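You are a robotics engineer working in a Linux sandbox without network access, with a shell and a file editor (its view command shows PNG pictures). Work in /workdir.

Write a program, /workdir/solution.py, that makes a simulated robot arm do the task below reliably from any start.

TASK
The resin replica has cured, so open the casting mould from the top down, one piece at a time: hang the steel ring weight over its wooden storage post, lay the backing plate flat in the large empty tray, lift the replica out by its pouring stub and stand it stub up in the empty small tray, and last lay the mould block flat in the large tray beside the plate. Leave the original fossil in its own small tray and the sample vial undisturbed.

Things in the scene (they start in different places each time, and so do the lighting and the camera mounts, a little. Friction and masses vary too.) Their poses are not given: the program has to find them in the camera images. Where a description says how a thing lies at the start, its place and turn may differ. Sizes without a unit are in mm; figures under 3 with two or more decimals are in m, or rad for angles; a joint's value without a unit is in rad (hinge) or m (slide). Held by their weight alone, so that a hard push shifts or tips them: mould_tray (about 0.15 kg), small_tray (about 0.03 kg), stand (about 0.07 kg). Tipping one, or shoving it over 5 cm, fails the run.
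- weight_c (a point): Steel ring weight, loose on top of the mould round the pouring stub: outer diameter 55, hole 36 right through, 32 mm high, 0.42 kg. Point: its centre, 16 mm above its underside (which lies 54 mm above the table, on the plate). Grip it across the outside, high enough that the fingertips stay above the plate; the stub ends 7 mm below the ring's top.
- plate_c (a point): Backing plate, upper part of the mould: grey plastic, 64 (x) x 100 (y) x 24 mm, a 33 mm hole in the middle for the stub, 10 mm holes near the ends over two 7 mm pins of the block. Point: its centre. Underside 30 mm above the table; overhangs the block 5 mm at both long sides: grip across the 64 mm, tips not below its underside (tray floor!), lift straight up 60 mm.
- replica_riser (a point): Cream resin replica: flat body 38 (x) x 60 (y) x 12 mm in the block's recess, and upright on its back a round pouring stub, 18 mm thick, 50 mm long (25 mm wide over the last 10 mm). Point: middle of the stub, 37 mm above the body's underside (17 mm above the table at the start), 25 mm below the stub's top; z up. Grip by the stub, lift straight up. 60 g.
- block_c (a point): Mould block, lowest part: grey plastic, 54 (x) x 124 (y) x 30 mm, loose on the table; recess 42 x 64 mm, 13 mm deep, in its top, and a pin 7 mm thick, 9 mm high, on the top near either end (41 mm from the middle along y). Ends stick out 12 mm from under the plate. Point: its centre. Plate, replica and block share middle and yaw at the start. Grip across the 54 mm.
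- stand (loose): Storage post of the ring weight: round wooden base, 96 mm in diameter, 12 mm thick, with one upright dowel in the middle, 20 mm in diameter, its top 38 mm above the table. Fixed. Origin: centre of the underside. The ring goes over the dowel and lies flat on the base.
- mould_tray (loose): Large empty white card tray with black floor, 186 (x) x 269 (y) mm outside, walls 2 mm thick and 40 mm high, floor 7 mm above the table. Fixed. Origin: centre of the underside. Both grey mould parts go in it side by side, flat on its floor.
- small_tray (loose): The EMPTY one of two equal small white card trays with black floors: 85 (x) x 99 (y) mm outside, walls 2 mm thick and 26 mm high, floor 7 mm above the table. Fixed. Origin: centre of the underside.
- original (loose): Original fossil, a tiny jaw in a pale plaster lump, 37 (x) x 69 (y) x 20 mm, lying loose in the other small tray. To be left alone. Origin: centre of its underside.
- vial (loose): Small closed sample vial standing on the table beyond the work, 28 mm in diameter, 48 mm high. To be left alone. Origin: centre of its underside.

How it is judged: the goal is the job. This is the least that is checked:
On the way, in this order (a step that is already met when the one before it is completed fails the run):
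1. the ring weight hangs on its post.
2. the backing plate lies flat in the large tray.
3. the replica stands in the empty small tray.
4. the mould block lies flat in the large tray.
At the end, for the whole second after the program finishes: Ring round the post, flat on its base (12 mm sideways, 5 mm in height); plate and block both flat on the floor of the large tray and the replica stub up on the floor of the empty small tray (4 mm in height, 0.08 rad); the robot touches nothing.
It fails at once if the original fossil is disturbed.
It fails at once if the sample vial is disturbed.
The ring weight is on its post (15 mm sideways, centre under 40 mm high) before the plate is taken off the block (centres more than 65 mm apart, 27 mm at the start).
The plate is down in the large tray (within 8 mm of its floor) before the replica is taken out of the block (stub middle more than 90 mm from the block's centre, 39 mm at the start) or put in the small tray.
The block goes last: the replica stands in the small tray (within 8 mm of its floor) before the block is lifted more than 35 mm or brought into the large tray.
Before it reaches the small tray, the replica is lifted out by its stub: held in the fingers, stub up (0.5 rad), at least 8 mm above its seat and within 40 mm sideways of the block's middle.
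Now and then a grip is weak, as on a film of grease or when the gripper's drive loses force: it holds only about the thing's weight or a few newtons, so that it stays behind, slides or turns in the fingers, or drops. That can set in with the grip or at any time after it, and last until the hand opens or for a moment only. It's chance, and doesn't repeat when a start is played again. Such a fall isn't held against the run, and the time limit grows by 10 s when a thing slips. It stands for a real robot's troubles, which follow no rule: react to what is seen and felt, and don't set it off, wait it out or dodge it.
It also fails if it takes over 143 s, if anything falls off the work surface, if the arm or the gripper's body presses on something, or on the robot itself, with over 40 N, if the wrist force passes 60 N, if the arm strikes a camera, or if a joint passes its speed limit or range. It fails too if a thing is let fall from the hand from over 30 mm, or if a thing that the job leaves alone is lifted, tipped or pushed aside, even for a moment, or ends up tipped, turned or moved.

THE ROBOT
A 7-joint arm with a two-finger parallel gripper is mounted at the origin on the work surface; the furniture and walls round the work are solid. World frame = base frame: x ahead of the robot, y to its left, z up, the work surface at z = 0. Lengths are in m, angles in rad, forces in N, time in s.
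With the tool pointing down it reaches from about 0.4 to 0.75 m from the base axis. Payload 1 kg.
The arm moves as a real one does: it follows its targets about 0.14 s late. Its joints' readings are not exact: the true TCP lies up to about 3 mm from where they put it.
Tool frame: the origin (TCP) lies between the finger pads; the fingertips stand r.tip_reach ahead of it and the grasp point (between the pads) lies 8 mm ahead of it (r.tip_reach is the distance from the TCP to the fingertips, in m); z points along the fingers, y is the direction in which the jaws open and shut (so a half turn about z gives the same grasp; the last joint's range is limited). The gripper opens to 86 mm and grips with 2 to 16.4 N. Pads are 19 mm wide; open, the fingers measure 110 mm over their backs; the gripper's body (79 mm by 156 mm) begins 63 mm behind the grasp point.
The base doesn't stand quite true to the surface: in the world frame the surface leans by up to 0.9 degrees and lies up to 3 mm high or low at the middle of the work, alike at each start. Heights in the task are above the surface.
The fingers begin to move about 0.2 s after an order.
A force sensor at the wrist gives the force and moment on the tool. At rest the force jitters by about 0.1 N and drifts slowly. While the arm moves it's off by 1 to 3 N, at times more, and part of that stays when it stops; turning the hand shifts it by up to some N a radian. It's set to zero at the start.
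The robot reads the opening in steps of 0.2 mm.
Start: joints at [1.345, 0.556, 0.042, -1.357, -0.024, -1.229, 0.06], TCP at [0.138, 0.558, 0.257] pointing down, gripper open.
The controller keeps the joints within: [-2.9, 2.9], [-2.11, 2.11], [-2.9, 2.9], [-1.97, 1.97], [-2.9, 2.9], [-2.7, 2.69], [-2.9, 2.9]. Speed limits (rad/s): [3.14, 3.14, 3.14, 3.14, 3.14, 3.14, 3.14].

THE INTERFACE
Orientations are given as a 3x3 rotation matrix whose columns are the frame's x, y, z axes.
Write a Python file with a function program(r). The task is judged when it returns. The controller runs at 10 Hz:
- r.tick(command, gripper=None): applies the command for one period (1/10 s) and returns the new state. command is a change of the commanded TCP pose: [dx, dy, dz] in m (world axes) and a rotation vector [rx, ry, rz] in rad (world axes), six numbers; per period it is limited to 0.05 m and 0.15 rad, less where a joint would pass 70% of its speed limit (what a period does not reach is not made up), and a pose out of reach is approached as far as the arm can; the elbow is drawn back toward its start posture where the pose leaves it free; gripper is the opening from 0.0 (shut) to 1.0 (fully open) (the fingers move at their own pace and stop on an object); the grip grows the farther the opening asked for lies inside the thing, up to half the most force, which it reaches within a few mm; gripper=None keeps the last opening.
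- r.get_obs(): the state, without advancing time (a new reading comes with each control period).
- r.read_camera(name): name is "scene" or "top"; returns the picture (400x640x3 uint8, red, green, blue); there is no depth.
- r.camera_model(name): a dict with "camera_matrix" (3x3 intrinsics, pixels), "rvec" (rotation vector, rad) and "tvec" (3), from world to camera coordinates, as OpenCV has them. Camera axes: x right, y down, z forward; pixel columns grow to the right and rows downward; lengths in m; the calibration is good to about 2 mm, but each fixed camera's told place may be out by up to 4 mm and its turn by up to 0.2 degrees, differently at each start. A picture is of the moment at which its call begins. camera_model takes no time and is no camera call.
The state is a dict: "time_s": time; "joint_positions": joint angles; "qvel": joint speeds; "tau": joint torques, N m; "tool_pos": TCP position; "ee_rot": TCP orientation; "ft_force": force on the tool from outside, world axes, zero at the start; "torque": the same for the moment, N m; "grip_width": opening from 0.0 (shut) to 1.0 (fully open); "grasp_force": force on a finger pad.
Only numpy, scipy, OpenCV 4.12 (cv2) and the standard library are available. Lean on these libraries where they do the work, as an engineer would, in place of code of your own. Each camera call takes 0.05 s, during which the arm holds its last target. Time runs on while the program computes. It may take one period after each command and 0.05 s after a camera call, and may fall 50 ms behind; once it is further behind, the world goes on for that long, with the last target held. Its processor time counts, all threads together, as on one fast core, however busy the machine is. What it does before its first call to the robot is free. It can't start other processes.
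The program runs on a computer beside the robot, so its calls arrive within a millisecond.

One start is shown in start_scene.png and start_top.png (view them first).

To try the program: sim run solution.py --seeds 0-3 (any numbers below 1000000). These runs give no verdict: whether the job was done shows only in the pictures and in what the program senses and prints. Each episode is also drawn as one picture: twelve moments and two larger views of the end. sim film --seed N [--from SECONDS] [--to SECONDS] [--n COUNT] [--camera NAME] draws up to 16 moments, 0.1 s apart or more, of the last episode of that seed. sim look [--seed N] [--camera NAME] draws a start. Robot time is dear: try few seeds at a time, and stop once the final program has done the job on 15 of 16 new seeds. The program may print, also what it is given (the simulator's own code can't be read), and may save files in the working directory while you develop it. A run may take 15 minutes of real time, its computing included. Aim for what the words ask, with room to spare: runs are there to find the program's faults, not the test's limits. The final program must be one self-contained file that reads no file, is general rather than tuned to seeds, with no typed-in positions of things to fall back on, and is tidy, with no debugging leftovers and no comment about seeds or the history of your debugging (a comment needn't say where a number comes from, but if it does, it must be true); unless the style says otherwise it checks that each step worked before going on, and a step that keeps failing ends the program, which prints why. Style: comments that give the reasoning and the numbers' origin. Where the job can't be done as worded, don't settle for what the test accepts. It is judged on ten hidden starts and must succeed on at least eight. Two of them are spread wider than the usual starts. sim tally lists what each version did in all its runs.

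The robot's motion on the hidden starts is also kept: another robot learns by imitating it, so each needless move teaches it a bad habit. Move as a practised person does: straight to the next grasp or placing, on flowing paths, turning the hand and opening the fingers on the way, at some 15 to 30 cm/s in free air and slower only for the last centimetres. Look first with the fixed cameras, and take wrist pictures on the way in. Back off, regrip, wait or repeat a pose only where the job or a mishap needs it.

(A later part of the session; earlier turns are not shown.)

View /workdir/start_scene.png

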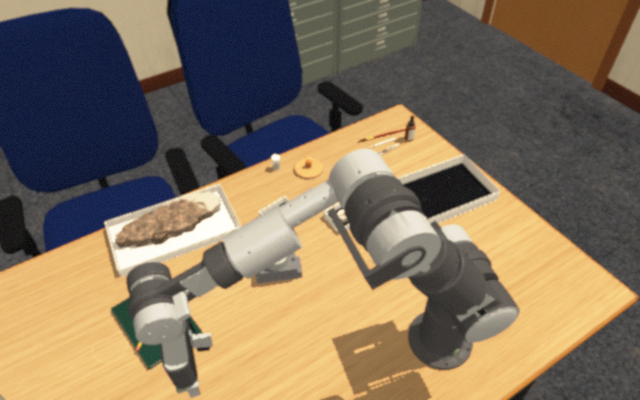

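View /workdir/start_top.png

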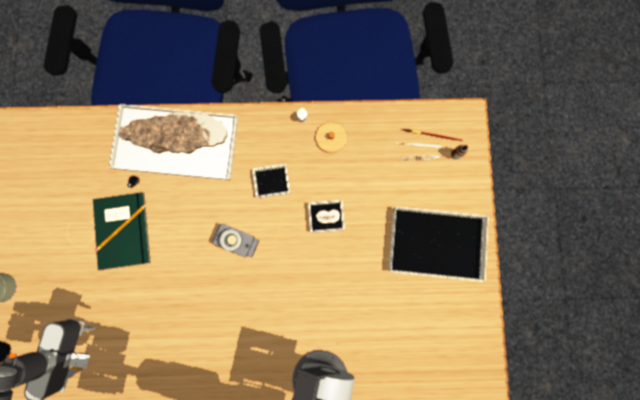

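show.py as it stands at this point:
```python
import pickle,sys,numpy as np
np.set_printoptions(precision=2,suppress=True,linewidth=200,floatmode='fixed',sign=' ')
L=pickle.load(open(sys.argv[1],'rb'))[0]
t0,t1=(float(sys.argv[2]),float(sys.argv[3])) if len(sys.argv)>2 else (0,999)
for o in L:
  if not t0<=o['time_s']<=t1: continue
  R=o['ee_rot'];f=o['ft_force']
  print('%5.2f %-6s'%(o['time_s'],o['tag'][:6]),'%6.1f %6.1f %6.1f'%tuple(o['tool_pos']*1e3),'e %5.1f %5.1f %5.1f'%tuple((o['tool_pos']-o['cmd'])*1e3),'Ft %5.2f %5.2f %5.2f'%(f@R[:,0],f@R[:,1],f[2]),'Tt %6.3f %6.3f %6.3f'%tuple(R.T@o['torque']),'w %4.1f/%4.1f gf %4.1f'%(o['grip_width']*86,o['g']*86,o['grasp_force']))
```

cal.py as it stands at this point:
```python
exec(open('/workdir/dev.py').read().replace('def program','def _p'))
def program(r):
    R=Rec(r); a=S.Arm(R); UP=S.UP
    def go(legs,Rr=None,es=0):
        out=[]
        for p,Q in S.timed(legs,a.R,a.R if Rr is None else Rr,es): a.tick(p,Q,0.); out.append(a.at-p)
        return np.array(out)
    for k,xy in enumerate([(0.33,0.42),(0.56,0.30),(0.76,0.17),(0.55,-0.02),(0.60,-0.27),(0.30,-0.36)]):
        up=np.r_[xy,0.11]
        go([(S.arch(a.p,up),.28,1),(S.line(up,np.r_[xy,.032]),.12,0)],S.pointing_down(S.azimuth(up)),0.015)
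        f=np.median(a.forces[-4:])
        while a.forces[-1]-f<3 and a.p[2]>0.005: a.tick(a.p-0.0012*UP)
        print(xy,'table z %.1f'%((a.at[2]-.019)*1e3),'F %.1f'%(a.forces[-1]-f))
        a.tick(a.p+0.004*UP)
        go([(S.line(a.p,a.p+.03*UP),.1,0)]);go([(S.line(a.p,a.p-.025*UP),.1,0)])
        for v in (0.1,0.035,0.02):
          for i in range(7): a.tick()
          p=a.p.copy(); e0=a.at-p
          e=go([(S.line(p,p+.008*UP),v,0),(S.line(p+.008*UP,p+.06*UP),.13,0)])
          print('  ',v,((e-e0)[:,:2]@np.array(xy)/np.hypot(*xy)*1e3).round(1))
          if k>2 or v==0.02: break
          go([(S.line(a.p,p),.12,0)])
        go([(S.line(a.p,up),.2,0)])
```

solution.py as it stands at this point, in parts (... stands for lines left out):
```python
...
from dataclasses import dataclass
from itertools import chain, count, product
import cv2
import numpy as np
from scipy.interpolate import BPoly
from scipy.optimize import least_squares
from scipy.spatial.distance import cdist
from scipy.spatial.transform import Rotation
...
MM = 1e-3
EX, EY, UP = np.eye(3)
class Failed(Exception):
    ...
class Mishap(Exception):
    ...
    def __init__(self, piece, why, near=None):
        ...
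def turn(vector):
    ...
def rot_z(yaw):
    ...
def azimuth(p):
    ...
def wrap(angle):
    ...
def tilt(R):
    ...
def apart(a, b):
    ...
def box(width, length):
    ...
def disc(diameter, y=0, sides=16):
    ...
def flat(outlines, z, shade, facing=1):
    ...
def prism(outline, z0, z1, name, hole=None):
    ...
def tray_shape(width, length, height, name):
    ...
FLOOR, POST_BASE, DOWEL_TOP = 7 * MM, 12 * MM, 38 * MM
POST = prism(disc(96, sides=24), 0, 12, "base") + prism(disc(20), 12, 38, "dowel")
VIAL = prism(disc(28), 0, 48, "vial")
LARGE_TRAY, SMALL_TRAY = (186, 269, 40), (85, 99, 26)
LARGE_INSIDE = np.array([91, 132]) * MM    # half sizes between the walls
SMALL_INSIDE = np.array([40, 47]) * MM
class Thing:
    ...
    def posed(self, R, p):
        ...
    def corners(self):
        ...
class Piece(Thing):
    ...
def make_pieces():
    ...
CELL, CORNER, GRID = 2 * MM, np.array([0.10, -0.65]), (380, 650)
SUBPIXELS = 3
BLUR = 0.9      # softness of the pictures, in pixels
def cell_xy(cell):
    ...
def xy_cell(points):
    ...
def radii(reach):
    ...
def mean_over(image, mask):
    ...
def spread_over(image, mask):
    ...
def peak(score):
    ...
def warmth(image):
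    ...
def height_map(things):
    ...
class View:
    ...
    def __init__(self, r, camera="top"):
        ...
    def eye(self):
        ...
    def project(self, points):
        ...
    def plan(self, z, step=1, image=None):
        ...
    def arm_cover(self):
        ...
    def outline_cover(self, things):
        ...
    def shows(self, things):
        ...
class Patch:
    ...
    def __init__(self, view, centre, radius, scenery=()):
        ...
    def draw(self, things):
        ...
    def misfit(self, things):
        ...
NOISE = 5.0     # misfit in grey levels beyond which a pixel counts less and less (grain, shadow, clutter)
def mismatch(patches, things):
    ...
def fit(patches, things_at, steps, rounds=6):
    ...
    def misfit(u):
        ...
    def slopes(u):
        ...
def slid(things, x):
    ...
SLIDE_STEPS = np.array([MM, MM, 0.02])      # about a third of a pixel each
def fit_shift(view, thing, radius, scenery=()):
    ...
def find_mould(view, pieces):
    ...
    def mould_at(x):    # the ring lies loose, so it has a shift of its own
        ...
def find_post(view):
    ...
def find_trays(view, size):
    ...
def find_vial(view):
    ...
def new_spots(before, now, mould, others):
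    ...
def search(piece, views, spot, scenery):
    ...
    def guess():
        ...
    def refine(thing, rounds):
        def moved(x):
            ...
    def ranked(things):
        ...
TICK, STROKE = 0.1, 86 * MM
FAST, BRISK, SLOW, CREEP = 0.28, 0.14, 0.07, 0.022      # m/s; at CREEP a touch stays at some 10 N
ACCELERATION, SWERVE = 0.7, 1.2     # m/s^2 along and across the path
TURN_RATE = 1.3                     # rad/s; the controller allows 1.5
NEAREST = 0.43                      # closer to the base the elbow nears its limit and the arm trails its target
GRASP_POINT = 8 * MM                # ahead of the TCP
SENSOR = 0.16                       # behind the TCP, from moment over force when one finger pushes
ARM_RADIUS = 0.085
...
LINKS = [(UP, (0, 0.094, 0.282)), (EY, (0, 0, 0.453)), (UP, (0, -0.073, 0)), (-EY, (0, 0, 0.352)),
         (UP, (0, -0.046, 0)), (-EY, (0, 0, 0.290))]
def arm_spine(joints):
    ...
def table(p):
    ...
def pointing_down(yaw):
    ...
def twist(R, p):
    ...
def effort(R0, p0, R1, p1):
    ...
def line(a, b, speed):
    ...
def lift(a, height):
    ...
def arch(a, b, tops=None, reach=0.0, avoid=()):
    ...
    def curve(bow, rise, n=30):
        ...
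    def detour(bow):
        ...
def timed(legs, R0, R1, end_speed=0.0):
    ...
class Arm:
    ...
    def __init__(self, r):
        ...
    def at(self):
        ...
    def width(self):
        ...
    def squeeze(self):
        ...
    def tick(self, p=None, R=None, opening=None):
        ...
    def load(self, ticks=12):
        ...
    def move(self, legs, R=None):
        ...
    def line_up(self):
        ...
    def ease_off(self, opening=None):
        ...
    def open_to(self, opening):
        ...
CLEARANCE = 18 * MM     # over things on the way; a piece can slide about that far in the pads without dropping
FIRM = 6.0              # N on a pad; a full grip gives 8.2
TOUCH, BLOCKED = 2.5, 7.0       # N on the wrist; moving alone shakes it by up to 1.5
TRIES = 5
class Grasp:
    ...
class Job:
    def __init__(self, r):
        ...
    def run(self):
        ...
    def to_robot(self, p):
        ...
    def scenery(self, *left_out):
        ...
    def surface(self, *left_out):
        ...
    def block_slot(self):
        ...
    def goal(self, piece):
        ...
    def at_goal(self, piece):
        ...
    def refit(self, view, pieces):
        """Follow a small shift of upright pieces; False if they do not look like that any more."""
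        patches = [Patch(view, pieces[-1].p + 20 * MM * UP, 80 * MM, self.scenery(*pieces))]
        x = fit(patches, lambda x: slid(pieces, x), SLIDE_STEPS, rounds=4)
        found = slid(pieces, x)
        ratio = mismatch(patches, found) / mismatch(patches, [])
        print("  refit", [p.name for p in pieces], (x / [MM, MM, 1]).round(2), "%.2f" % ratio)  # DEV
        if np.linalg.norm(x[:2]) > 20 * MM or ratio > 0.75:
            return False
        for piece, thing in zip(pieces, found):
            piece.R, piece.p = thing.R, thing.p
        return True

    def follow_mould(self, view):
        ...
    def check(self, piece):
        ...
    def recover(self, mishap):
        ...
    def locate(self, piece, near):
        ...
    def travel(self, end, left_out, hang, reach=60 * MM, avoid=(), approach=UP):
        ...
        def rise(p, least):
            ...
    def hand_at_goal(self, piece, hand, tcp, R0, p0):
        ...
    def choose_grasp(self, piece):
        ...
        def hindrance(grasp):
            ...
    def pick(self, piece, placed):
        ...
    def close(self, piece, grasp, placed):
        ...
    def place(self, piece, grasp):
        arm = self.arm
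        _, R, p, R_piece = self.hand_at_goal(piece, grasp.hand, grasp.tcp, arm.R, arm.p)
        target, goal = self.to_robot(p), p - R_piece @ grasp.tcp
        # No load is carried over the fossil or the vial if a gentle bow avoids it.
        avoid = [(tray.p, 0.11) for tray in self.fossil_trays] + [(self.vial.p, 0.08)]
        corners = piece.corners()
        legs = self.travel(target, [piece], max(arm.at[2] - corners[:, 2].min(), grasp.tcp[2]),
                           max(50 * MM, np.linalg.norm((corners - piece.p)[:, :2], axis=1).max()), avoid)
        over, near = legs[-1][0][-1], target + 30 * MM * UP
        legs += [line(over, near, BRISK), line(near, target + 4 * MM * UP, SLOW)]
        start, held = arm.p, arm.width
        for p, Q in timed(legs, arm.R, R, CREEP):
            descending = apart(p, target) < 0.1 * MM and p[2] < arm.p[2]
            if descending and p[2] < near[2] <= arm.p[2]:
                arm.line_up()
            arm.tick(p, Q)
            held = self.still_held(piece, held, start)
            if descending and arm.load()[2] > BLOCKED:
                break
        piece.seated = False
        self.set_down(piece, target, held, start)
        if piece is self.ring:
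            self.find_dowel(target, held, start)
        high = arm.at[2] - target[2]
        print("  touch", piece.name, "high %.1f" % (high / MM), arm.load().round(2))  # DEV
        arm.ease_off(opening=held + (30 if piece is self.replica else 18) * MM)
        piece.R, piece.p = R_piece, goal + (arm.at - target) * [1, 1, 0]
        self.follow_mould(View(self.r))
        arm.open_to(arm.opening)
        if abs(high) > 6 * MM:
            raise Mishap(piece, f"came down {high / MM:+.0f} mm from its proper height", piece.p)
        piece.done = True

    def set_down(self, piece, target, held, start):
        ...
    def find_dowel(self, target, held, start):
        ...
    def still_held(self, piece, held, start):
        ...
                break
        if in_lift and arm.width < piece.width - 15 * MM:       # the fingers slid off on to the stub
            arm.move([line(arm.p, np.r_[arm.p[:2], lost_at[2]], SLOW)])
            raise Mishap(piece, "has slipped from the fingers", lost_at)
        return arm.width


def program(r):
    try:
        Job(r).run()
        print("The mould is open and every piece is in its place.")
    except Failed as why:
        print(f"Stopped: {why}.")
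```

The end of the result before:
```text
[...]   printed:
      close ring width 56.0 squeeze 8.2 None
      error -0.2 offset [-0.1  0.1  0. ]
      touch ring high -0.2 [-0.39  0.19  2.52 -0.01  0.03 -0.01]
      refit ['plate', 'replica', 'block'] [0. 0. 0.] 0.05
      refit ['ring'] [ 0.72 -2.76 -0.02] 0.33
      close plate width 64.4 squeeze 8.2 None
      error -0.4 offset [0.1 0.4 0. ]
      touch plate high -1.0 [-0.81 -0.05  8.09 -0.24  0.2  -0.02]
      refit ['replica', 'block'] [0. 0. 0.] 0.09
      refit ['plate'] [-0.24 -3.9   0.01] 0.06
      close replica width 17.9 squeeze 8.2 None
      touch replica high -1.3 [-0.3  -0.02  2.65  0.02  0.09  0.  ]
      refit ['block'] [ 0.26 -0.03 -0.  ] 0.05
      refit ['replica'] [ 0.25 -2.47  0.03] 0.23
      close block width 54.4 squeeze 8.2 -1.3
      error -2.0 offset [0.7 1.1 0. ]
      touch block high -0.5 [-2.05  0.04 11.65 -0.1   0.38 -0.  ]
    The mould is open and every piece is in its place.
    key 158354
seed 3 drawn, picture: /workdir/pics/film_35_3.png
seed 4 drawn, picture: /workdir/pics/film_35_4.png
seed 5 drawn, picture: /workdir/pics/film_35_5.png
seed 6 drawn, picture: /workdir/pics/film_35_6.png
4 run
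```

```bash
cd /workdir; python3 show.py data/r133786.pkl 2.9 7.2; echo; python3 show.py data/r133786.pkl 30.8 33; echo; python3 show.py data/r121310.pkl 1.8 4.2;echo; python3 show.py data/r121310.pkl 13 19
```

View /workdir/pics/film_35_5.png

```text
 2.93 close   338.5  325.4   78.4 e   0.9  -0.6   0.1 Ft -0.22 -0.14 -0.40 Tt  0.018 -0.005 -0.006 w 67.7/59.0 gf  0.0
 3.03 close   338.3  325.2   78.2 e   0.7  -0.7  -0.0 Ft -0.28 -0.11 -0.60 Tt  0.016 -0.007  0.010 w 63.7/55.0 gf  0.0
 3.13 close   338.1  325.1   78.1 e   0.6  -0.9  -0.2 Ft -0.35 -0.21 -0.64 Tt  0.024 -0.016 -0.002 w 59.7/51.0 gf  0.0
 3.23 close   338.4  325.0   78.0 e   0.8  -0.9  -0.2 Ft -0.20 -0.00 -0.18 Tt -0.050  0.088  0.009 w 56.0/47.0 gf  8.2
 3.33 close   338.4  325.0   78.0 e   0.8  -0.9  -0.2 Ft -0.10  0.51 -0.27 Tt -0.116  0.060  0.016 w 56.0/ 0.0 gf  8.2
 3.43 place   338.3  325.0   78.0 e  -0.2  -1.9  -3.1 Ft -0.02  0.55 -2.22 Tt -0.164  0.033  0.011 w 56.0/ 0.0 gf  8.2
 3.53 place   337.2  324.3   78.6 e  -2.9  -4.0 -10.7 Ft -0.25 -0.36 -4.02 Tt -0.026 -0.026 -0.001 w 56.0/ 0.0 gf  8.2
 3.63 place   337.4  324.7   82.7 e  -2.4  -3.4 -19.2 Ft -0.47 -0.43 -5.56 Tt  0.037 -0.032 -0.009 w 56.0/ 0.0 gf  8.2
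 3.73 place   339.0  326.2   95.5 e   0.5  -0.6 -19.7 Ft  0.01 -0.03 -3.23 Tt  0.005 -0.023  0.010 w 55.5/ 0.0 gf  8.2
 3.83 place   340.6  327.1  111.5 e   2.8   1.7 -16.9 Ft  0.48  0.70 -0.41 Tt -0.041  0.015 -0.004 w 29.6/ 0.0 gf  0.0
 3.93 still_  339.5  326.6  124.4 e   1.7   1.1  -4.1 Ft -0.08 -0.17  0.59 Tt  0.036 -0.007  0.001 w  4.2/ 0.0 gf  0.0
 4.03 open_t  339.5  326.2  128.7 e   1.7   0.7   0.2 Ft -0.21 -0.15 -0.19 Tt  0.016  0.002 -0.004 w  0.4/83.0 gf  0.0
 4.13 open_t  338.6  325.4  128.4 e   0.8  -0.1   0.0 Ft -0.21 -0.54 -0.36 Tt  0.031 -0.003 -0.010 w  0.4/83.0 gf  0.0
 4.23 open_t  338.6  325.2  128.6 e   0.8  -0.3   0.2 Ft -0.04 -0.38 -0.23 Tt  0.024 -0.000 -0.001 w 11.7/83.0 gf  0.0
 4.33 open_t  338.7  325.0  128.7 e   0.9  -0.5   0.3 Ft -0.19 -0.84 -0.57 Tt  0.020  0.002 -0.009 w 29.2/83.0 gf  0.0
 4.43 open_t  339.0  325.2  128.8 e   1.1  -0.3   0.4 Ft -0.18 -0.74 -0.28 Tt  0.025  0.003  0.001 w 47.3/83.0 gf  0.0
 4.53 open_t  339.2  325.2  129.1 e   1.4  -0.2   0.7 Ft -0.15 -0.88 -0.17 Tt  0.019 -0.002 -0.005 w 65.7/83.0 gf  0.0
 4.63 open_t  339.3  325.2  129.1 e   1.4  -0.3   0.7 Ft  0.07 -0.73 -0.26 Tt  0.026  0.000 -0.004 w 80.1/83.0 gf  0.0
 4.73 pick    339.4  325.2  129.2 e   1.2  -0.9   3.1 Ft  0.11 -0.81 -0.28 Tt  0.023 -0.002 -0.004 w 82.7/83.0 gf  0.0
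 4.83 pick    339.8  325.5  128.9 e   1.7  -0.5  11.5 Ft  0.28 -0.93  0.04 Tt  0.050 -0.023 -0.002 w 82.9/83.0 gf  0.0
 4.93 pick    342.3  328.3  122.9 e   4.2   2.3  18.2 Ft  0.03 -0.05 -0.44 Tt  0.021 -0.007 -0.001 w 82.9/83.0 gf  0.0
 5.03 pick    341.8  328.2  110.8 e   3.6   2.1  16.7 Ft  0.05  0.17 -1.12 Tt  0.021 -0.004 -0.006 w 82.9/83.0 gf  0.0
 5.13 pick    340.2  326.4   98.2 e   2.0   0.4  10.8 Ft -0.29  0.14 -1.10 Tt  0.025 -0.007 -0.001 w 82.9/83.0 gf  0.0
 5.23 pick    339.7  326.2   89.9 e   1.6   0.2   8.8 Ft -0.38 -0.42 -0.49 Tt  0.023 -0.001  0.002 w 82.9/83.0 gf  0.0
 5.33 pick    339.6  326.1   83.6 e   1.4   0.1   5.3 Ft  0.01  0.00 -0.67 Tt  0.016 -0.001 -0.002 w 82.9/83.0 gf  0.0
 5.43 close   339.2  325.9   79.6 e   1.1  -0.2   1.4 Ft -0.06 -0.18 -0.49 Tt  0.022  0.004 -0.005 w 82.9/79.0 gf  0.0
 5.53 close   339.3  326.0   78.7 e   1.1  -0.0   0.5 Ft  0.03  0.03 -0.50 Tt  0.011  0.000  0.002 w 82.9/75.0 gf  0.0
 5.63 close   339.3  326.3   78.7 e   1.2   0.3   0.5 Ft -0.24  0.11 -0.47 Tt  0.014 -0.008  0.008 w 79.6/71.0 gf  0.0
 5.73 close   339.3  326.3   78.6 e   1.1   0.3   0.4 Ft -0.15  0.07 -0.06 Tt  0.010  0.001  0.007 w 75.6/67.0 gf  0.0
 5.83 close   339.1  326.4   78.4 e   0.9   0.3   0.2 Ft -0.20  0.24 -0.38 Tt  0.015  0.000  0.003 w 71.7/63.0 gf  0.0
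 5.93 close   339.5  325.7   78.4 e   1.3  -0.4   0.2 Ft  0.15  0.05 -0.50 Tt  0.018 -0.013 -0.002 w 67.7/59.0 gf  0.0
 6.03 close   339.6  325.4   78.4 e   1.5  -0.7   0.2 Ft  0.18 -0.13 -0.41 Tt  0.018  0.003  0.002 w 63.7/55.0 gf  0.0
 6.13 close   339.4  325.3   78.3 e   1.2  -0.8   0.1 Ft  0.46 -0.86 -0.15 Tt  0.132  0.051  0.012 w 59.7/51.0 gf  0.2
 6.23 close   338.3  325.2   78.2 e   3.5  -0.4  -0.0 Ft -0.23 -1.68  1.38 Tt  0.270 -0.015 -0.008 w 55.7/47.0 gf  0.9
 6.33 close   338.2  325.3   78.2 e   3.3  -0.4   0.0 Ft -0.71  0.70  2.97 Tt  0.006 -0.093  0.014 w 55.3/43.0 gf  8.1
 6.43 close   338.1  325.3   78.2 e   3.3  -0.4   0.0 Ft -0.72  1.57  4.03 Tt -0.133 -0.105  0.004 w 55.3/ 0.0 gf  8.0
 6.53 place   338.1  325.3   78.2 e   2.3  -1.3  -2.9 Ft -0.84  1.96  4.27 Tt -0.234 -0.149 -0.006 w 55.3/ 0.0 gf  8.0
 6.63 place   336.3  324.8   78.2 e  -1.0  -3.2 -11.1 Ft  1.66  2.83 -1.13 Tt -0.303  0.131  0.008 w 55.3/ 0.0 gf  8.0
 6.73 place   330.0  321.2   81.5 e  -7.1  -6.7 -20.5 Ft -0.95 -1.97 -6.69 Tt  0.239 -0.189 -0.011 w 55.3/ 0.0 gf  8.1
 6.83 place   334.3  325.7   95.2 e  -1.4  -0.8 -20.1 Ft  0.88  0.01 -5.40 Tt -0.109  0.047 -0.003 w 55.3/ 0.0 gf  8.0
 6.93 place   335.4  326.5  110.7 e   0.4   1.3 -17.8 Ft  0.07  0.23 -4.63 Tt -0.014 -0.005  0.002 w 55.3/ 0.0 gf  8.1
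 7.03 place   334.5  324.5  123.8 e  -4.1   6.2 -13.3 Ft -0.43 -0.61 -4.84 Tt  0.064 -0.028 -0.003 w 55.3/ 0.0 gf  8.1
 7.13 place   336.4  321.9  134.1 e  -9.9  18.9  -6.1 Ft  1.80 -0.37 -5.38 Tt  0.092  0.157  0.001 w 55.3/ 0.0 gf  8.0

30.83 close   333.6  327.0   24.6 e   1.4  -0.1   0.4 Ft -0.31  0.37 -0.24 Tt -0.009 -0.004  0.007 w 74.5/66.0 gf  0.0
30.93 close   333.5  327.0   24.6 e   1.4  -0.1   0.4 Ft -0.26  0.40 -0.25 Tt -0.015 -0.008  0.004 w 70.6/62.0 gf  0.0
31.03 close   333.5  327.0   24.6 e   1.4  -0.1   0.4 Ft -0.27  0.25 -0.07 Tt -0.008 -0.006  0.003 w 66.6/58.0 gf  0.0
31.13 close   333.2  326.6   24.4 e   1.0  -0.5   0.3 Ft -0.04  0.74 -0.06 Tt -0.021 -0.017  0.007 w 62.6/54.0 gf  0.0
31.23 close   333.2  326.6   24.4 e   1.0  -0.4   0.3 Ft -0.00  0.64 -0.27 Tt -0.015 -0.006  0.006 w 58.6/50.0 gf  0.0
31.33 close   333.2  326.8   24.4 e   1.0  -0.2   0.3 Ft  0.15  0.18 -0.80 Tt  0.053 -0.018  0.002 w 54.6/46.0 gf  0.2
31.43 close   333.2  326.8   24.4 e   1.0  -0.3   0.3 Ft -0.24  0.04 -0.43 Tt  0.080 -0.034  0.000 w 54.2/42.0 gf  8.2
31.53 close   333.2  326.8   24.4 e   1.0  -0.3   0.3 Ft -0.09 -0.20 -0.32 Tt  0.013  0.003 -0.035 w 54.2/ 0.0 gf  8.2
31.63 place   333.2  326.7   24.4 e  -0.5  -1.8  -2.3 Ft  0.08  0.18 -0.53 Tt -0.008  0.011  0.008 w 54.2/ 0.0 gf  8.2
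31.73 place   332.0  326.0   24.5 e  -2.5  -3.4 -10.3 Ft  0.43  0.75 -1.48 Tt  0.054  0.082  0.004 w 54.2/ 0.0 gf  8.2
31.83 place   329.8  325.5   26.9 e  -2.8  -2.0 -19.8 Ft -0.11  0.37 -4.04 Tt  0.031 -0.023  0.009 w 54.2/ 0.0 gf  8.2
31.93 place   331.5  325.5   39.5 e  -3.0   0.2 -19.3 Ft -0.25  0.85 -2.56 Tt  0.024 -0.032  0.011 w 54.2/ 0.0 gf  8.2
32.03 place   334.6  324.4   53.9 e -10.2   9.1 -16.5 Ft -0.61  0.95 -0.06 Tt  0.019 -0.044  0.015 w 31.0/ 0.0 gf  0.0
32.13 still_  341.5  320.2   66.2 e  -3.3   4.8  -4.2 Ft  0.09  1.02  0.95 Tt -0.010 -0.006  0.001 w  4.6/ 0.0 gf  0.0
32.23 open_t  345.9  315.6   70.4 e   1.1   0.2   0.0 Ft  0.41  1.37 -0.36 Tt -0.066  0.033  0.003 w  0.7/82.0 gf  0.0
32.33 open_t  344.7  315.8   70.2 e  -0.2   0.4  -0.2 Ft -0.87  0.49 -1.05 Tt  0.013 -0.042  0.009 w  0.4/82.0 gf  0.0
32.43 open_t  345.7  314.5   70.4 e   0.8  -0.8  -0.0 Ft -0.20  0.77 -0.54 Tt -0.034  0.000  0.014 w 11.7/82.0 gf  0.0
32.53 open_t  345.6  314.6   70.3 e   0.8  -0.7  -0.1 Ft -0.73  0.70 -0.37 Tt -0.002 -0.016  0.005 w 29.2/82.0 gf  0.0
32.63 open_t  346.0  314.0   70.3 e   1.2  -1.3  -0.1 Ft -0.20  0.92 -0.37 Tt -0.027 -0.004  0.005 w 47.3/82.0 gf  0.0
32.73 open_t  346.2  314.0   70.4 e   1.4  -1.3   0.0 Ft -0.19  0.39 -0.35 Tt -0.001 -0.003  0.005 w 65.7/82.0 gf  0.0
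32.83 open_t  346.6  314.0   70.9 e   1.8  -1.4   0.5 Ft -0.12  0.50 -0.28 Tt -0.007  0.008  0.005 w 79.4/82.0 gf  0.0
32.93 pick    346.8  313.9   71.2 e   0.4  -2.9  -1.8 Ft  0.07  0.90 -0.60 Tt -0.026 -0.012  0.005 w 81.6/82.0 gf  0.0

 1.88 pick    412.6  400.4  140.1 e  -8.2   1.6  17.2 Ft  1.01  0.64  0.18 Tt -0.063  0.087  0.018 w 82.9/83.0 gf  0.0
 1.98 pick    422.1  395.1  128.6 e   1.3  -3.7  19.4 Ft  1.27  1.88  0.41 Tt -0.127  0.090  0.015 w 82.9/83.0 gf  0.0
 2.08 pick    425.6  398.5  116.5 e   4.8  -0.3  19.8 Ft  2.36 -0.23  0.93 Tt  0.000  0.116  0.025 w 82.9/83.0 gf  0.0
 2.18 pick    421.8  400.4  102.2 e   1.1   1.6  12.9 Ft  0.87  0.42 -0.16 Tt  0.005  0.033  0.017 w 82.9/83.0 gf  0.0
 2.28 pick    421.3  399.6   92.2 e   0.5   0.8   9.7 Ft  1.01  0.62 -0.07 Tt -0.039  0.068  0.032 w 82.9/83.0 gf  0.0
 2.38 pick    421.9  399.2   85.5 e   1.1   0.4   6.3 Ft  1.03  0.98  0.27 Tt -0.038  0.070  0.019 w 82.9/83.0 gf  0.0
 2.48 close   421.4  398.9   80.8 e   0.6   0.2   1.7 Ft  1.25  0.69 -0.26 Tt -0.032  0.074  0.036 w 82.9/79.0 gf  0.0
 2.58 close   421.8  398.8   79.7 e   1.0   0.0   0.6 Ft  0.88  0.63  0.53 Tt -0.039  0.049  0.011 w 82.9/75.0 gf  0.0
 2.68 close   421.7  398.5   78.5 e   0.9  -0.3  -0.6 Ft  1.13  0.87  0.24 Tt -0.054  0.060  0.017 w 79.6/71.0 gf  0.0
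 2.78 close   421.4  398.2   77.6 e   0.6  -0.6  -1.6 Ft  0.95  0.61  0.14 Tt -0.038  0.057  0.010 w 75.6/67.0 gf  0.0
 2.88 close   421.2  397.8   76.6 e   0.4  -1.0  -2.6 Ft  0.77  0.62 -0.14 Tt -0.031  0.057  0.019 w 71.7/63.0 gf  0.0
 2.98 close   421.1  398.4   76.5 e   0.3  -0.4  -2.7 Ft  1.75 -0.01 -0.64 Tt  0.077  0.107  0.036 w 67.7/59.0 gf  0.4
 3.08 close   421.1  398.9   77.5 e   0.8  -7.2  -1.7 Ft  0.52 -0.00 -0.57 Tt  0.022  0.017  0.008 w 63.7/55.0 gf  0.2
 3.18 close   420.2  400.6   77.4 e  -0.1  -5.5  -1.7 Ft  0.68  1.20  0.19 Tt -0.076  0.027  0.013 w 59.7/51.0 gf  0.0
 3.28 close   419.8  403.1   77.9 e  -0.4  -3.0  -1.3 Ft  0.35  0.91 -0.74 Tt -0.161  0.029 -0.010 w 56.0/47.0 gf  8.2
 3.38 close   419.9  403.9   77.8 e  -0.3  -2.2  -1.3 Ft  0.43  1.45  0.14 Tt -0.192 -0.022  0.012 w 56.0/ 0.0 gf  8.2
 3.48 place   420.1  404.7   77.9 e  -1.1  -2.4  -4.3 Ft  0.91  1.05 -3.67 Tt -0.125  0.103  0.015 w 56.0/ 0.0 gf  8.2
 3.58 place   419.8  405.8   79.7 e  -3.0  -2.7 -10.6 Ft  0.60  0.94 -4.66 Tt -0.063  0.035  0.021 w 56.0/ 0.0 gf  8.2
 3.68 place   421.9  407.3   87.3 e  -0.5  -0.8 -16.0 Ft  1.59 -0.12 -4.40 Tt -0.003  0.104  0.028 w 56.0/ 0.0 gf  8.2
 3.78 place   423.0  407.4   99.8 e   2.1   0.6 -17.1 Ft  1.35  0.88 -4.16 Tt -0.063  0.083  0.012 w 56.0/ 0.0 gf  8.2
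 3.88 place   422.3  406.8  113.7 e   1.4   2.3 -14.2 Ft  1.17  0.34 -3.82 Tt -0.016  0.037  0.020 w 56.0/ 0.0 gf  8.2
 3.98 place   422.1  405.5  125.5 e  -3.7  11.8  -8.8 Ft  1.52 -0.33 -3.11 Tt  0.037  0.060  0.023 w 56.0/ 0.0 gf  8.2
 4.08 place   426.6  399.5  134.1 e  -7.5  24.2  -3.3 Ft  0.99 -0.88 -3.24 Tt  0.104 -0.009  0.030 w 56.0/ 0.0 gf  8.2
 4.18 place   435.3  382.3  139.0 e  -9.5  31.1   0.1 Ft  1.40 -0.37 -3.17 Tt  0.033  0.069  0.018 w 56.0/ 0.0 gf  8.2

13.03 place   423.8  408.1  116.3 e   1.0   3.4 -13.6 Ft -0.42 -0.54 -1.24 Tt  0.004 -0.017 -0.026 w 64.4/ 0.0 gf  8.2
13.13 place   423.8  405.9  127.3 e   0.2  15.5  -8.2 Ft  0.40 -0.24 -2.10 Tt  0.003  0.010 -0.016 w 64.4/ 0.0 gf  8.2
13.23 place   424.4  399.1  136.0 e  -0.2  31.0  -2.5 Ft  2.32 -0.04 -1.27 Tt -0.046  0.197 -0.006 w 64.4/ 0.0 gf  8.2
13.33 place   424.6  376.5  139.0 e  -1.5  35.8  -0.8 Ft  1.08 -0.43 -1.82 Tt  0.042  0.018 -0.001 w 64.4/ 0.0 gf  8.2
13.43 place   427.1  349.9  141.4 e  -0.3  37.0   1.1 Ft -0.18  0.31 -0.78 Tt  0.014 -0.016 -0.013 w 64.4/ 0.0 gf  8.2
13.53 place   428.7  322.9  142.4 e  -0.2  37.7   2.4 Ft -0.15 -0.51 -0.99 Tt  0.028  0.021  0.007 w 64.4/ 0.0 gf  8.2
13.63 place   430.3  295.0  142.6 e   0.1  37.6   3.1 Ft  0.08 -0.42 -1.97 Tt -0.004 -0.014 -0.014 w 64.4/ 0.0 gf  8.2
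13.73 place   431.9  267.3  142.4 e   0.3  37.7   3.6 Ft -0.98  0.91 -1.61 Tt -0.008 -0.008 -0.011 w 64.4/ 0.0 gf  8.2
13.83 place   433.5  239.6  141.8 e   0.5  37.8   4.0 Ft -0.59  0.18 -1.06 Tt -0.000 -0.021 -0.018 w 64.4/ 0.0 gf  8.2
13.93 place   435.1  211.9  141.0 e   0.7  37.8   4.3 Ft  0.13  1.21 -0.92 Tt -0.007 -0.009 -0.015 w 64.4/ 0.0 gf  8.2
14.03 place   436.6  184.2  140.0 e   0.9  37.8   4.5 Ft  0.32  0.02 -1.82 Tt -0.004 -0.017 -0.018 w 64.4/ 0.0 gf  8.2
14.13 place   438.2  156.4  138.9 e   1.0  37.9   4.7 Ft  0.29 -1.13 -1.20 Tt  0.009  0.001  0.004 w 64.4/ 0.0 gf  8.2
14.23 place   439.8  128.7  137.7 e   1.2  37.9   4.8 Ft  0.84  0.89 -1.29 Tt -0.018 -0.006 -0.009 w 64.4/ 0.0 gf  8.2
14.33 place   441.3  101.0  136.5 e   1.4  37.9   5.0 Ft  0.34  0.49 -1.32 Tt -0.010 -0.003 -0.014 w 64.4/ 0.0 gf  8.2
14.43 place   443.2   73.4  136.4 e   1.9  38.1   6.4 Ft  0.63  1.08 -1.55 Tt -0.014  0.013  0.000 w 64.4/ 0.0 gf  8.2
14.53 place   445.5   45.8  137.1 e   2.8  38.2   8.6 Ft  0.34 -0.29 -0.82 Tt -0.012  0.015 -0.001 w 64.4/ 0.0 gf  8.2
14.63 place   445.6   17.9  135.2 e   1.5  38.0   8.3 Ft  0.50  1.27 -0.91 Tt -0.045  0.001 -0.016 w 64.4/ 0.0 gf  8.2
14.73 place   444.3  -10.0  132.3 e  -1.2  37.9   7.1 Ft  1.03 -0.29 -1.10 Tt  0.000 -0.015  0.009 w 64.4/ 0.0 gf  8.2
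14.83 place   447.1  -37.7  130.9 e   0.3  37.9   7.3 Ft  0.37  1.24 -0.71 Tt -0.048  0.042  0.013 w 64.4/ 0.0 gf  8.2
14.93 place   448.6  -65.3  129.2 e   0.3  38.0   7.4 Ft  0.15  0.39 -1.43 Tt  0.001 -0.018 -0.007 w 64.4/ 0.0 gf  8.2
15.03 place   450.1  -92.9  127.4 e   0.5  38.1   7.5 Ft  1.35 -0.78 -1.32 Tt -0.013  0.030  0.016 w 64.4/ 0.0 gf  8.2
15.13 place   451.6 -120.6  125.5 e   0.6  38.2   7.6 Ft  0.91 -0.05 -1.00 Tt -0.027  0.035  0.015 w 64.4/ 0.0 gf  8.2
15.23 place   453.1 -148.2  123.5 e   0.7  38.2   7.7 Ft -0.19  0.31 -1.23 Tt -0.014  0.020  0.009 w 64.4/ 0.0 gf  8.2
15.33 place   454.6 -175.8  121.4 e   0.8  38.3   7.8 Ft  1.36  0.35 -2.56 Tt -0.046  0.055  0.023 w 64.4/ 0.0 gf  8.2
15.43 place   456.1 -203.5  119.2 e   1.0  38.3   8.1 Ft  1.52 -0.09 -1.78 Tt -0.018  0.080  0.035 w 64.4/ 0.0 gf  8.2
15.53 place   456.9 -232.3  117.1 e   0.3  37.2   8.9 Ft  0.39 -0.63 -1.98 Tt -0.034  0.071  0.026 w 64.4/ 0.0 gf  8.2
15.63 place   456.9 -262.0  114.9 e  -1.0  35.0  10.4 Ft  0.25  1.63 -2.07 Tt -0.091  0.042  0.023 w 64.4/ 0.0 gf  8.2
15.73 place   458.5 -288.8  111.3 e  -0.6  33.0  11.5 Ft  0.78  0.43 -2.02 Tt -0.041  0.038  0.019 w 64.4/ 0.0 gf  8.2
15.83 place   459.7 -314.4  106.8 e  -0.4  25.0  12.9 Ft  2.07  1.79 -1.23 Tt -0.079  0.078  0.034 w 64.4/ 0.0 gf  8.2
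15.93 place   459.6 -334.8  101.1 e  -0.8  12.2  15.8 Ft  0.40  1.41 -1.15 Tt -0.123  0.066  0.031 w 64.4/ 0.0 gf  8.2
16.03 place   459.5 -345.0   92.6 e  -0.9   2.1  20.5 Ft  0.91  0.70 -0.55 Tt -0.073  0.048  0.052 w 64.4/ 0.0 gf  8.2
16.13 place   461.3 -346.4   78.8 e   0.9   0.7  18.3 Ft  0.61  0.77 -1.55 Tt -0.029 -0.004  0.010 w 64.4/ 0.0 gf  8.2
16.23 place   465.2 -347.2   67.0 e   4.7  -0.2  13.6 Ft  1.97  0.40 -2.14 Tt -0.085  0.172  0.031 w 64.4/ 0.0 gf  8.2
16.33 place   463.2 -347.0   57.2 e   2.8   0.1  10.7 Ft  1.11  0.89 -1.59 Tt -0.070  0.088  0.033 w 64.4/ 0.0 gf  8.2
16.43 place   462.5 -347.5   49.6 e   2.1  -0.5  10.1 Ft  1.79  0.80 -1.60 Tt -0.056  0.083  0.040 w 64.4/ 0.0 gf  8.2
16.53 place   462.3 -347.4   42.4 e   1.9  -0.3   8.2 Ft  1.26  0.35 -1.51 Tt -0.030  0.073  0.033 w 64.4/ 0.0 gf  8.2
16.63 set_do  461.6 -347.2   36.3 e   1.2  -0.1   4.3 Ft  0.61  0.40 -1.43 Tt -0.014  0.057  0.027 w 64.4/ 0.0 gf  8.2
16.73 set_do  461.4 -347.4   33.1 e   1.0  -0.3   3.2 Ft  1.06  0.63 -1.34 Tt -0.046  0.059  0.022 w 64.4/ 0.0 gf  8.2
16.83 set_do  461.7 -347.6   31.0 e   1.3  -0.6   3.4 Ft  0.73  0.85 -0.35 Tt -0.025  0.036  0.003 w 64.4/ 0.0 gf  8.2
16.93 set_do  461.8 -347.8   30.6 e   1.4  -0.8   5.2 Ft -0.51 -1.07  8.16 Tt  0.556 -0.157 -0.011 w 64.4/ 0.0 gf  8.2
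17.03 ease_o  461.9 -348.2   29.8 e   1.5  -1.2  -2.3 Ft -0.11 -0.99  9.04 Tt  0.439 -0.090 -0.027 w 64.4/82.4 gf  8.2
17.18 open_t  461.9 -348.3   28.5 e   1.5  -1.2  -3.6 Ft  1.64  0.21  0.43 Tt -0.002  0.056  0.031 w 68.3/82.4 gf  0.0
17.28 open_t  459.8 -346.6   27.5 e  -0.6   0.4  -4.6 Ft  0.89  0.23 -0.10 Tt -0.012  0.055  0.034 w 80.1/82.4 gf  0.0
17.38 pick    460.8 -347.3   29.8 e  -0.8   0.6  -5.4 Ft  1.03  0.46  0.03 Tt -0.059  0.068  0.027 w 82.1/82.4 gf  0.0
17.48 pick    460.4 -347.0   32.8 e  -2.7   2.1 -11.1 Ft  1.17  0.95 -0.88 Tt -0.069  0.089  0.017 w 82.3/82.4 gf  0.0
17.58 pick    459.7 -346.6   39.5 e  -3.1   2.2 -17.9 Ft  0.57  0.34 -0.80 Tt -0.023  0.048  0.028 w 82.3/82.4 gf  0.0
17.68 pick    461.5 -348.0   52.9 e   0.4  -0.4 -18.4 Ft  0.65  0.81 -1.08 Tt -0.046  0.090  0.034 w 82.3/82.4 gf  0.0
17.78 pick    461.7 -347.9   67.6 e   1.4  -2.8 -15.0 Ft  1.40  0.08 -0.71 Tt -0.061  0.083  0.034 w 82.3/82.4 gf  0.0
17.88 pick    461.9 -347.2   80.4 e   2.2 -14.8  -9.9 Ft  1.51  1.08 -0.39 Tt -0.047  0.076  0.039 w 82.3/82.4 gf  0.0
17.98 pick    460.9 -341.3   90.6 e   2.2 -30.1  -5.5 Ft  1.50  1.97 -0.16 Tt -0.162  0.088  0.052 w 82.3/82.4 gf  0.0
18.08 pick    459.1 -319.1   95.7 e   1.8 -34.7  -5.1 Ft  1.91  0.48  0.04 Tt -0.078  0.062  0.014 w 82.3/82.4 gf  0.0
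18.18 pick    459.1 -293.8  101.2 e   3.1 -37.1  -3.3 Ft  1.39  0.52  0.86 Tt -0.057  0.068  0.029 w 82.3/46.0 gf  0.0
18.28 pick    458.1 -266.6  105.6 e   3.5 -37.6  -2.0 Ft  0.03  0.31 -0.44 Tt -0.042  0.035  0.019 w 82.3/46.0 gf  0.0
18.38 pick    457.1 -238.8  109.0 e   3.8 -37.4  -1.2 Ft  0.94  0.68  0.70 Tt -0.049  0.037  0.015 w 71.0/46.0 gf  0.0
18.48 pick    455.8 -211.2  112.1 e   3.9 -37.6  -0.7 Ft  1.89  2.79  0.49 Tt -0.059  0.045  0.013 w 53.7/46.0 gf  0.0
18.58 pick    454.6 -183.4  114.7 e   4.1 -37.5  -0.3 Ft  1.95  1.09 -0.80 Tt -0.043  0.063  0.029 w 46.9/46.0 gf  0.0
18.68 pick    453.3 -155.7  117.1 e   4.2 -37.6   0.1 Ft  0.83  0.47 -0.48 Tt -0.044  0.058  0.021 w 46.0/46.0 gf  0.0
18.78 pick    452.1 -128.0  119.4 e   4.3 -37.6   0.4 Ft  1.14  0.82 -0.23 Tt -0.065  0.029 -0.011 w 46.0/46.0 gf  0.0
18.88 pick    450.8 -100.2  121.5 e   4.4 -37.7   0.6 Ft  0.31 -0.14  0.59 Tt -0.033  0.057  0.033 w 46.0/46.0 gf  0.0
18.98 pick    449.6  -72.4  123.5 e   4.5 -37.7   0.8 Ft  0.96  0.52 -0.35 Tt -0.056  0.018 -0.002 w 46.0/46.0 gf  0.0
```

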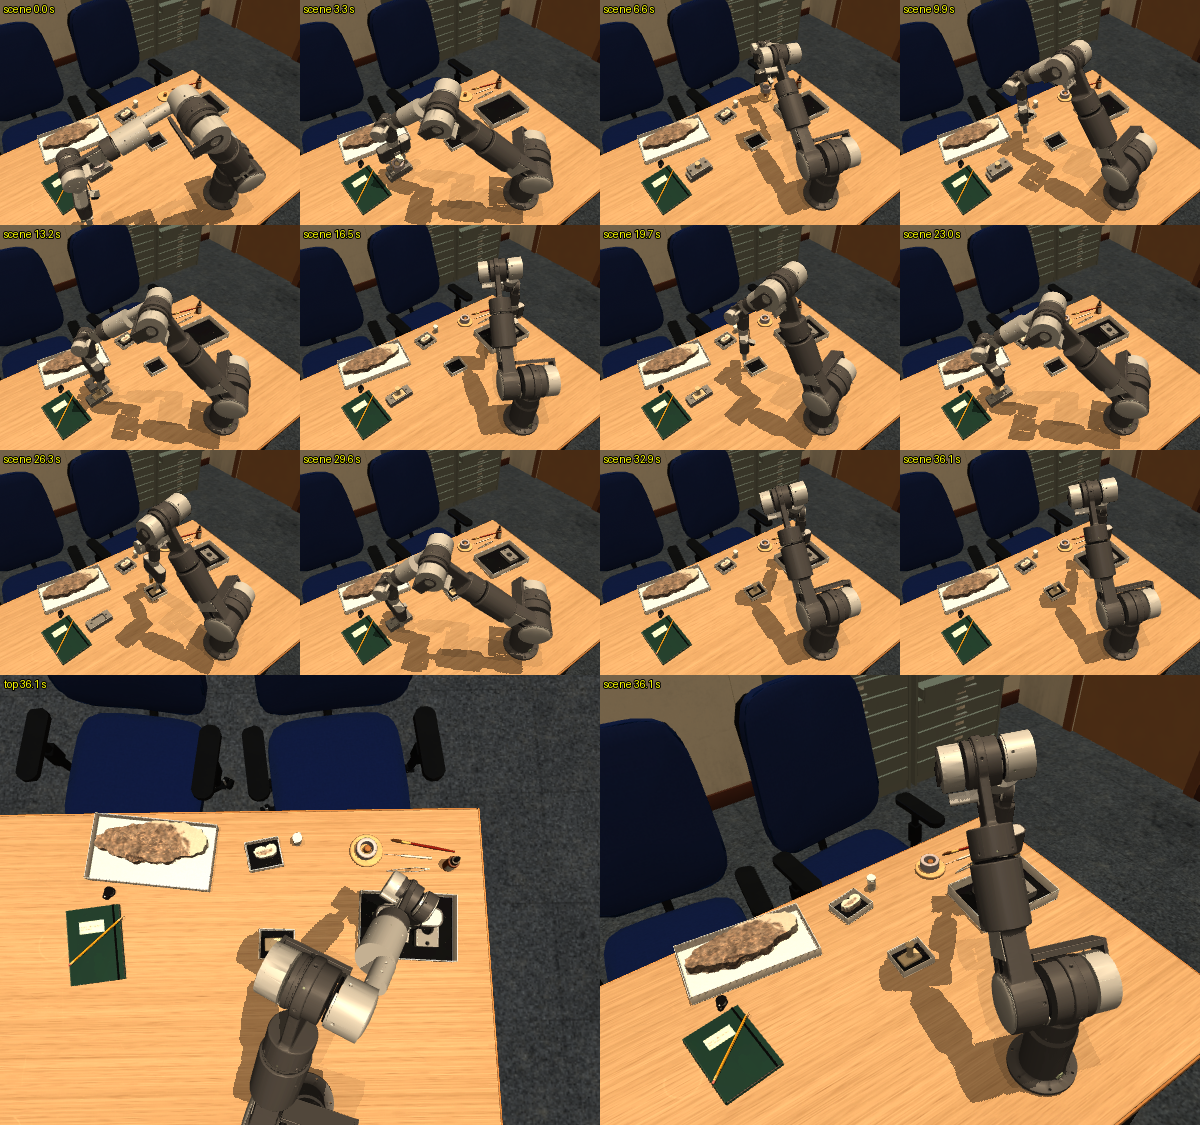

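```bash
cd /workdir; python3 - <<'E'
s=open('solution.py').read()
s=s.replace('''print("  refit", [p.name for p in pieces], (x / [MM, MM, 1]).round(2), "%.2f" % ratio)  # DEV''','''print("  refit", "+".join(p.name for p in pieces), "%.1f %.1f %.2f" % tuple(x / [MM, MM, 1]), "%.2f" % ratio, "at %.3f %.3f" % tuple(pieces[0].p[:2]), "off %.1f %.1f" % tuple(self.offset[:2] / MM), "mould %.3f %.3f" % tuple(self.closed_mould[-1].p[:2]))  # DEV''')
s=s.replace('arm.load().round(2))  # DEV','"F %.1f" % arm.load()[2], "track %.1f %.1f" % tuple((arm.at - target)[:2] / MM))  # DEV')
open('solution.py','w').write(s)
E
cat > inj.py <<'E'
exec(open('/workdir/dev.py').read().replace('def program','def _p'))
import json
def program(r):
    key=int(abs(r.camera_model('top')['tvec'][0])*1e7)
    rng=np.random.default_rng(key); cfg=json.load(open('/workdir/inj.json'))
    todo={n:rng.uniform(*cfg['frac']) for n in cfg['pieces']}; st={'left':0}
    def hook(R,g):
        f=sys._getframe(3)
        if st['left']>0: st['left']-=1; return st['g']
        if f.f_code.co_name=='place' and f.f_locals['piece'].name in todo:
            L=f.f_locals; n=L['piece'].name
            if 'start' in L and S.apart(L['arm'].at,L['start'])>todo[n]*S.apart(L['start'],L['target']):
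                del todo[n]; st.update(left=0,g=(L['arm'].width+0.012)/0.086); print('INJECT',n,L['arm'].at.round(3)); st['left']=1; return st['g']
        return g
    _p(r,hook)
E
echo '{"pieces":["ring","plate","replica","block"],"frac":[0.1,0.8]}' > inj.json; sim run inj.py --seeds 7-8 | tee -a all.log
```

```text
seed 7: ran (86.83 s, 22.48 s of it while the program computed)
  peaks (forces smoothed over 0.04 s; joint_speed as a share of its limit): {'wrist_N': 15.42, 'joint_speed': 0.28}
  printed:
      close ring width 56.0 squeeze 8.2 -3.4
      error -4.0 offset [1.5 3.2 0. ]
    INJECT ring [0.452 0.312 0.141]
    5.4 s: the ring has slipped from the fingers
      locate [[0.461, 0.228, 0.0], [0.115, 0.505, 0.0], [0.45, 0.142, 0.133], [0.443, 0.387, 0.054]] (array([ 4.631e-01,  2.257e-01, -4.000e-04]), array([-0.06,  0.04,  1.  ])) 53617.59390660726
      refit plate+replica+block 0.5 -0.5 0.00 0.07 at 0.444 0.391 off 1.5 3.2 mould 0.444 0.391
      grasp cost 0.7 hindrance 0 tilt 0.00
      close ring width 56.0 squeeze 8.2 5.3
      touch ring high -0.2 F 12.2 track 1.5 -0.5
      refit plate+replica+block -0.0 -0.0 -0.00 0.07 at 0.445 0.390 off 1.5 3.2 mould 0.444 0.391
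      refit ring 1.0 5.5 0.04 0.29 at 0.418 -0.096 off 1.5 3.2 mould 0.444 0.391
      close plate width 64.4 squeeze 8.2 -2.3
      error -2.3 offset [-0.4  4.1  0. ]
    INJECT plate [ 0.453 -0.108  0.13 ]
    29.3 s: the plate has slipped from the fingers
      locate [[0.451, -0.193, 0.0], [0.115, 0.505, 0.0], [0.455, -0.282, 0.12], [0.445, 0.39, 0.03]] (array([ 0.45  , -0.1957, -0.0088]), array([-0.02,  0.02,  1.  ])) 109239.7670357767
      refit replica+block 0.1 -0.1 -0.00 0.09 at 0.445 0.390 off -0.4 4.1 mould 0.444 0.391
      grasp cost 21.6 hindrance 148 tilt 0.00
      close plate width 66.8 squeeze 8.2 6.4
      touch plate high -3.7 F 2.9 track 1.8 -0.3
      refit replica+block 0.0 0.0 0.00 0.09 at 0.445 0.390 off -0.4 4.1 mould 0.444 0.391
      refit plate 0.1 -0.0 0.00 1.02 at 0.458 -0.422 off -0.4 4.1 mould 0.444 0.391
    49.9 s: the plate does not lie as it was put
      locate [[0.483, -0.359, 0.0], [0.375, -0.528, 0.0], [0.458, -0.422, 0.007]] (array([ 0.3357, -0.489 , -0.0167]), array([-0.62, -0.47, -0.63])) 123919.00417474692
      refit replica+block 0.0 -0.0 -0.00 0.09 at 0.445 0.390 off -0.4 4.1 mould 0.444 0.391
      grasp cost 4.5 hindrance 0 tilt 0.64
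      close plate width 46.7 squeeze 0.0 None
    63.5 s: the plate is not between the fingers
      locate [[0.486, -0.337, 0.0], [0.454, -0.543, 0.0], [0.321, -0.5, 0.046]] (array([ 0.2928, -0.4926, -0.0316]), array([0.18, 0.09, 0.98])) 105100.21687586003
      refit replica+block 0.0 0.0 0.00 0.09 at 0.445 0.390 off -0.4 4.1 mould 0.444 0.391
      grasp cost 2.2 hindrance 0 tilt 0.20
      close plate width 46.7 squeeze 0.0 None
    73.5 s: the plate is not between the fingers
      locate [[0.483, -0.358, 0.0], [0.375, -0.528, 0.0], [0.293, -0.493, 0.012]] (array([ 0.3424, -0.4868, -0.0058]), array([-0.67, -0.35, -0.65])) 106822.35966815619
      refit replica+block 0.0 0.0 0.00 0.09 at 0.445 0.390 off -0.4 4.1 mould 0.444 0.391
      grasp cost 4.0 hindrance 0 tilt 0.60
      close plate width 46.7 squeeze 0.0 None
    84.2 s: the plate is not between the fingers
    Stopped: the plate is not between the fingers; that makes 5 failed tries.
    key 99697
seed 8: ran (76.56 s, 20.01 s of it while the program computed)
  peaks (forces smoothed over 0.04 s; joint_speed as a share of its limit): {'wrist_N': 35.49, 'joint_speed': 0.44}
  printed:
      close ring width 56.0 squeeze 8.2 None
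      error 0.4 offset [ 0.1 -0.4  0. ]
    INJECT ring [ 0.574 -0.053  0.127]
    8.1 s: the ring has slipped from the fingers
      locate [[0.147, 0.406, 0.0], [0.634, 0.009, 0.0], [0.688, 0.045, 0.099], [0.446, -0.285, 0.054]] (array([0.6349, 0.0088, 0.0032]), array([-0.18,  0.01,  0.98])) 52806.562452688624
      grasp cost 0.7 hindrance 0 tilt 0.18
      close ring width 57.7 squeeze 8.0 -7.3
      touch ring high 2.9 F 5.9 track 2.2 -0.6
      refit plate+replica+block 0.2 -0.2 -0.01 0.09 at 0.448 -0.284 off 0.1 -0.4 mould 0.448 -0.284
      refit ring -0.3 -1.4 0.08 0.43 at 0.694 0.046 off 0.1 -0.4 mould 0.448 -0.284
      close plate width 64.6 squeeze 8.1 -4.3
      error -5.1 offset [4.4 0.8 0. ]
    INJECT plate [0.409 0.204 0.122]
    28.4 s: the plate has slipped from the fingers
      locate [[0.146, 0.405, 0.0], [0.374, 0.271, 0.0], [0.354, 0.346, 0.1], [0.448, -0.284, 0.03]] (array([0.374 , 0.2697, 0.004 ]), array([-0.02, -0.02,  1.  ])) 331100.2522138896
      close replica width 17.9 squeeze 8.2 None
    INJECT replica [ 0.446 -0.15   0.125]
    41.1 s: the replica has slipped from the fingers
      locate [[0.123, 0.303, 0.0], [0.446, -0.042, 0.0], [0.448, -0.284, 0.017]] (array([ 0.4604, -0.0398,  0.0044]), array([-0.03,  0.01,  1.  ])) 69522.71611163336
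      refit block 0.0 0.0 0.00 0.14 at 0.448 -0.284 off 4.4 0.8 mould 0.448 -0.284
      close block width 54.6 squeeze 8.1 None
      error -0.6 offset [4.7 0.9 0. ]
    INJECT block [0.404 0.231 0.136]
    54.5 s: the block has slipped from the fingers
      locate [[0.124, 0.311, 0.0], [0.148, 0.494, 0.0], [0.35, 0.359, 0.096], [0.448, -0.284, 0.0]] (array([0.3564, 0.3876, 0.0101]), array([-0.09,  0.27,  0.96])) 300006.00122581364
      grasp cost 21.9 hindrance 84 tilt 0.29
      close block width 64.8 squeeze 7.9 11.3
    67.3 s: the block is not between the fingers
      locate [[0.346, 0.392, 0.0], [0.436, 0.249, 0.0]] (array([0.359 , 0.3739, 0.0119]), array([-0.05,  0.2 ,  0.98])) 227726.3147169856
    71.2 s: the plate leaves no room for the block
    Traceback (most recent call last):
      File "solution.py", line 635, in run
        self.place(piece, self.pick(piece, placed))
                          ~~~~~~~~~^^^^^^^^^^^^^^^
      File "solution.py", line 846, in pick
        arm, grasp = self.arm, self.choose_grasp(piece)
                               ~~~~~~~~~~~~~~~~~^^^^^^^
      File "solution.py", line 821, in choose_grasp
        cost = effort(self.arm.R, self.arm.p, R, p) + self.hand_at_goal(piece, hand, tcp, R, p)[0]
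                                                      ~~~~~~~~~~~~~~~~~^^^^^^^^^^^^^^^^^^^^^^^^
      File "solution.py", line 793, in hand_at_goal
        turns, p = self.goal(piece)
                   ~~~~~~~~~^^^^^^^
      File "solution.py", line 681, in goal
        raise Mishap(self.plate, "leaves no room for the block", self.plate.p)
    S.Mishap: the plate leaves no room for the block
    
    During handling of the above exception, another exception occurred:
    
    Traceback (most recent call last):
      File "<string>", line 20, in _p
      File "solution.py", line 983, in program
        Job(r).run()
        ~~~~~~~~~~^^
      File "solution.py", line 640, in run
        self.recover(mishap)
        ~~~~~~~~~~~~^^^^^^^^
      File "solution.py", line 737, in recover
        self.arm.move(self.travel(aside, (), self.r.tip_reach), pointing_down(azimuth(aside)))
        ~~~~~~~~~~~~~^^^^^^^^^^^^^^^^^^^^^^^^^^^^^^^^^^^^^^^^^^^^^^^^^^^^^^^^^^^^^^^^^^^^^^^^^
      File "solution.py", line 573, in move
        for pose in timed(legs, self.R, self.R if R is None else R):
                    ~~~~~^^^^^^^^^^^^^^^^^^^^^^^^^^^^^^^^^^^^^^^^^^
      File "solution.py", line 532, in timed
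        bend = np.linalg.norm(np.gradient(np.gradient(points, s, axis=0), s, axis=0), axis=1)
                                          ~~~~~~~~~~~^^^^^^^^^^^^^^^^^^^
    IndexError: index 0 is out of bounds for axis 0 with size 0
    key 105379
seed 7 drawn, picture: /workdir/pics/film_37_7.png
seed 8 drawn, picture: /workdir/pics/film_37_8.png
2 run
```

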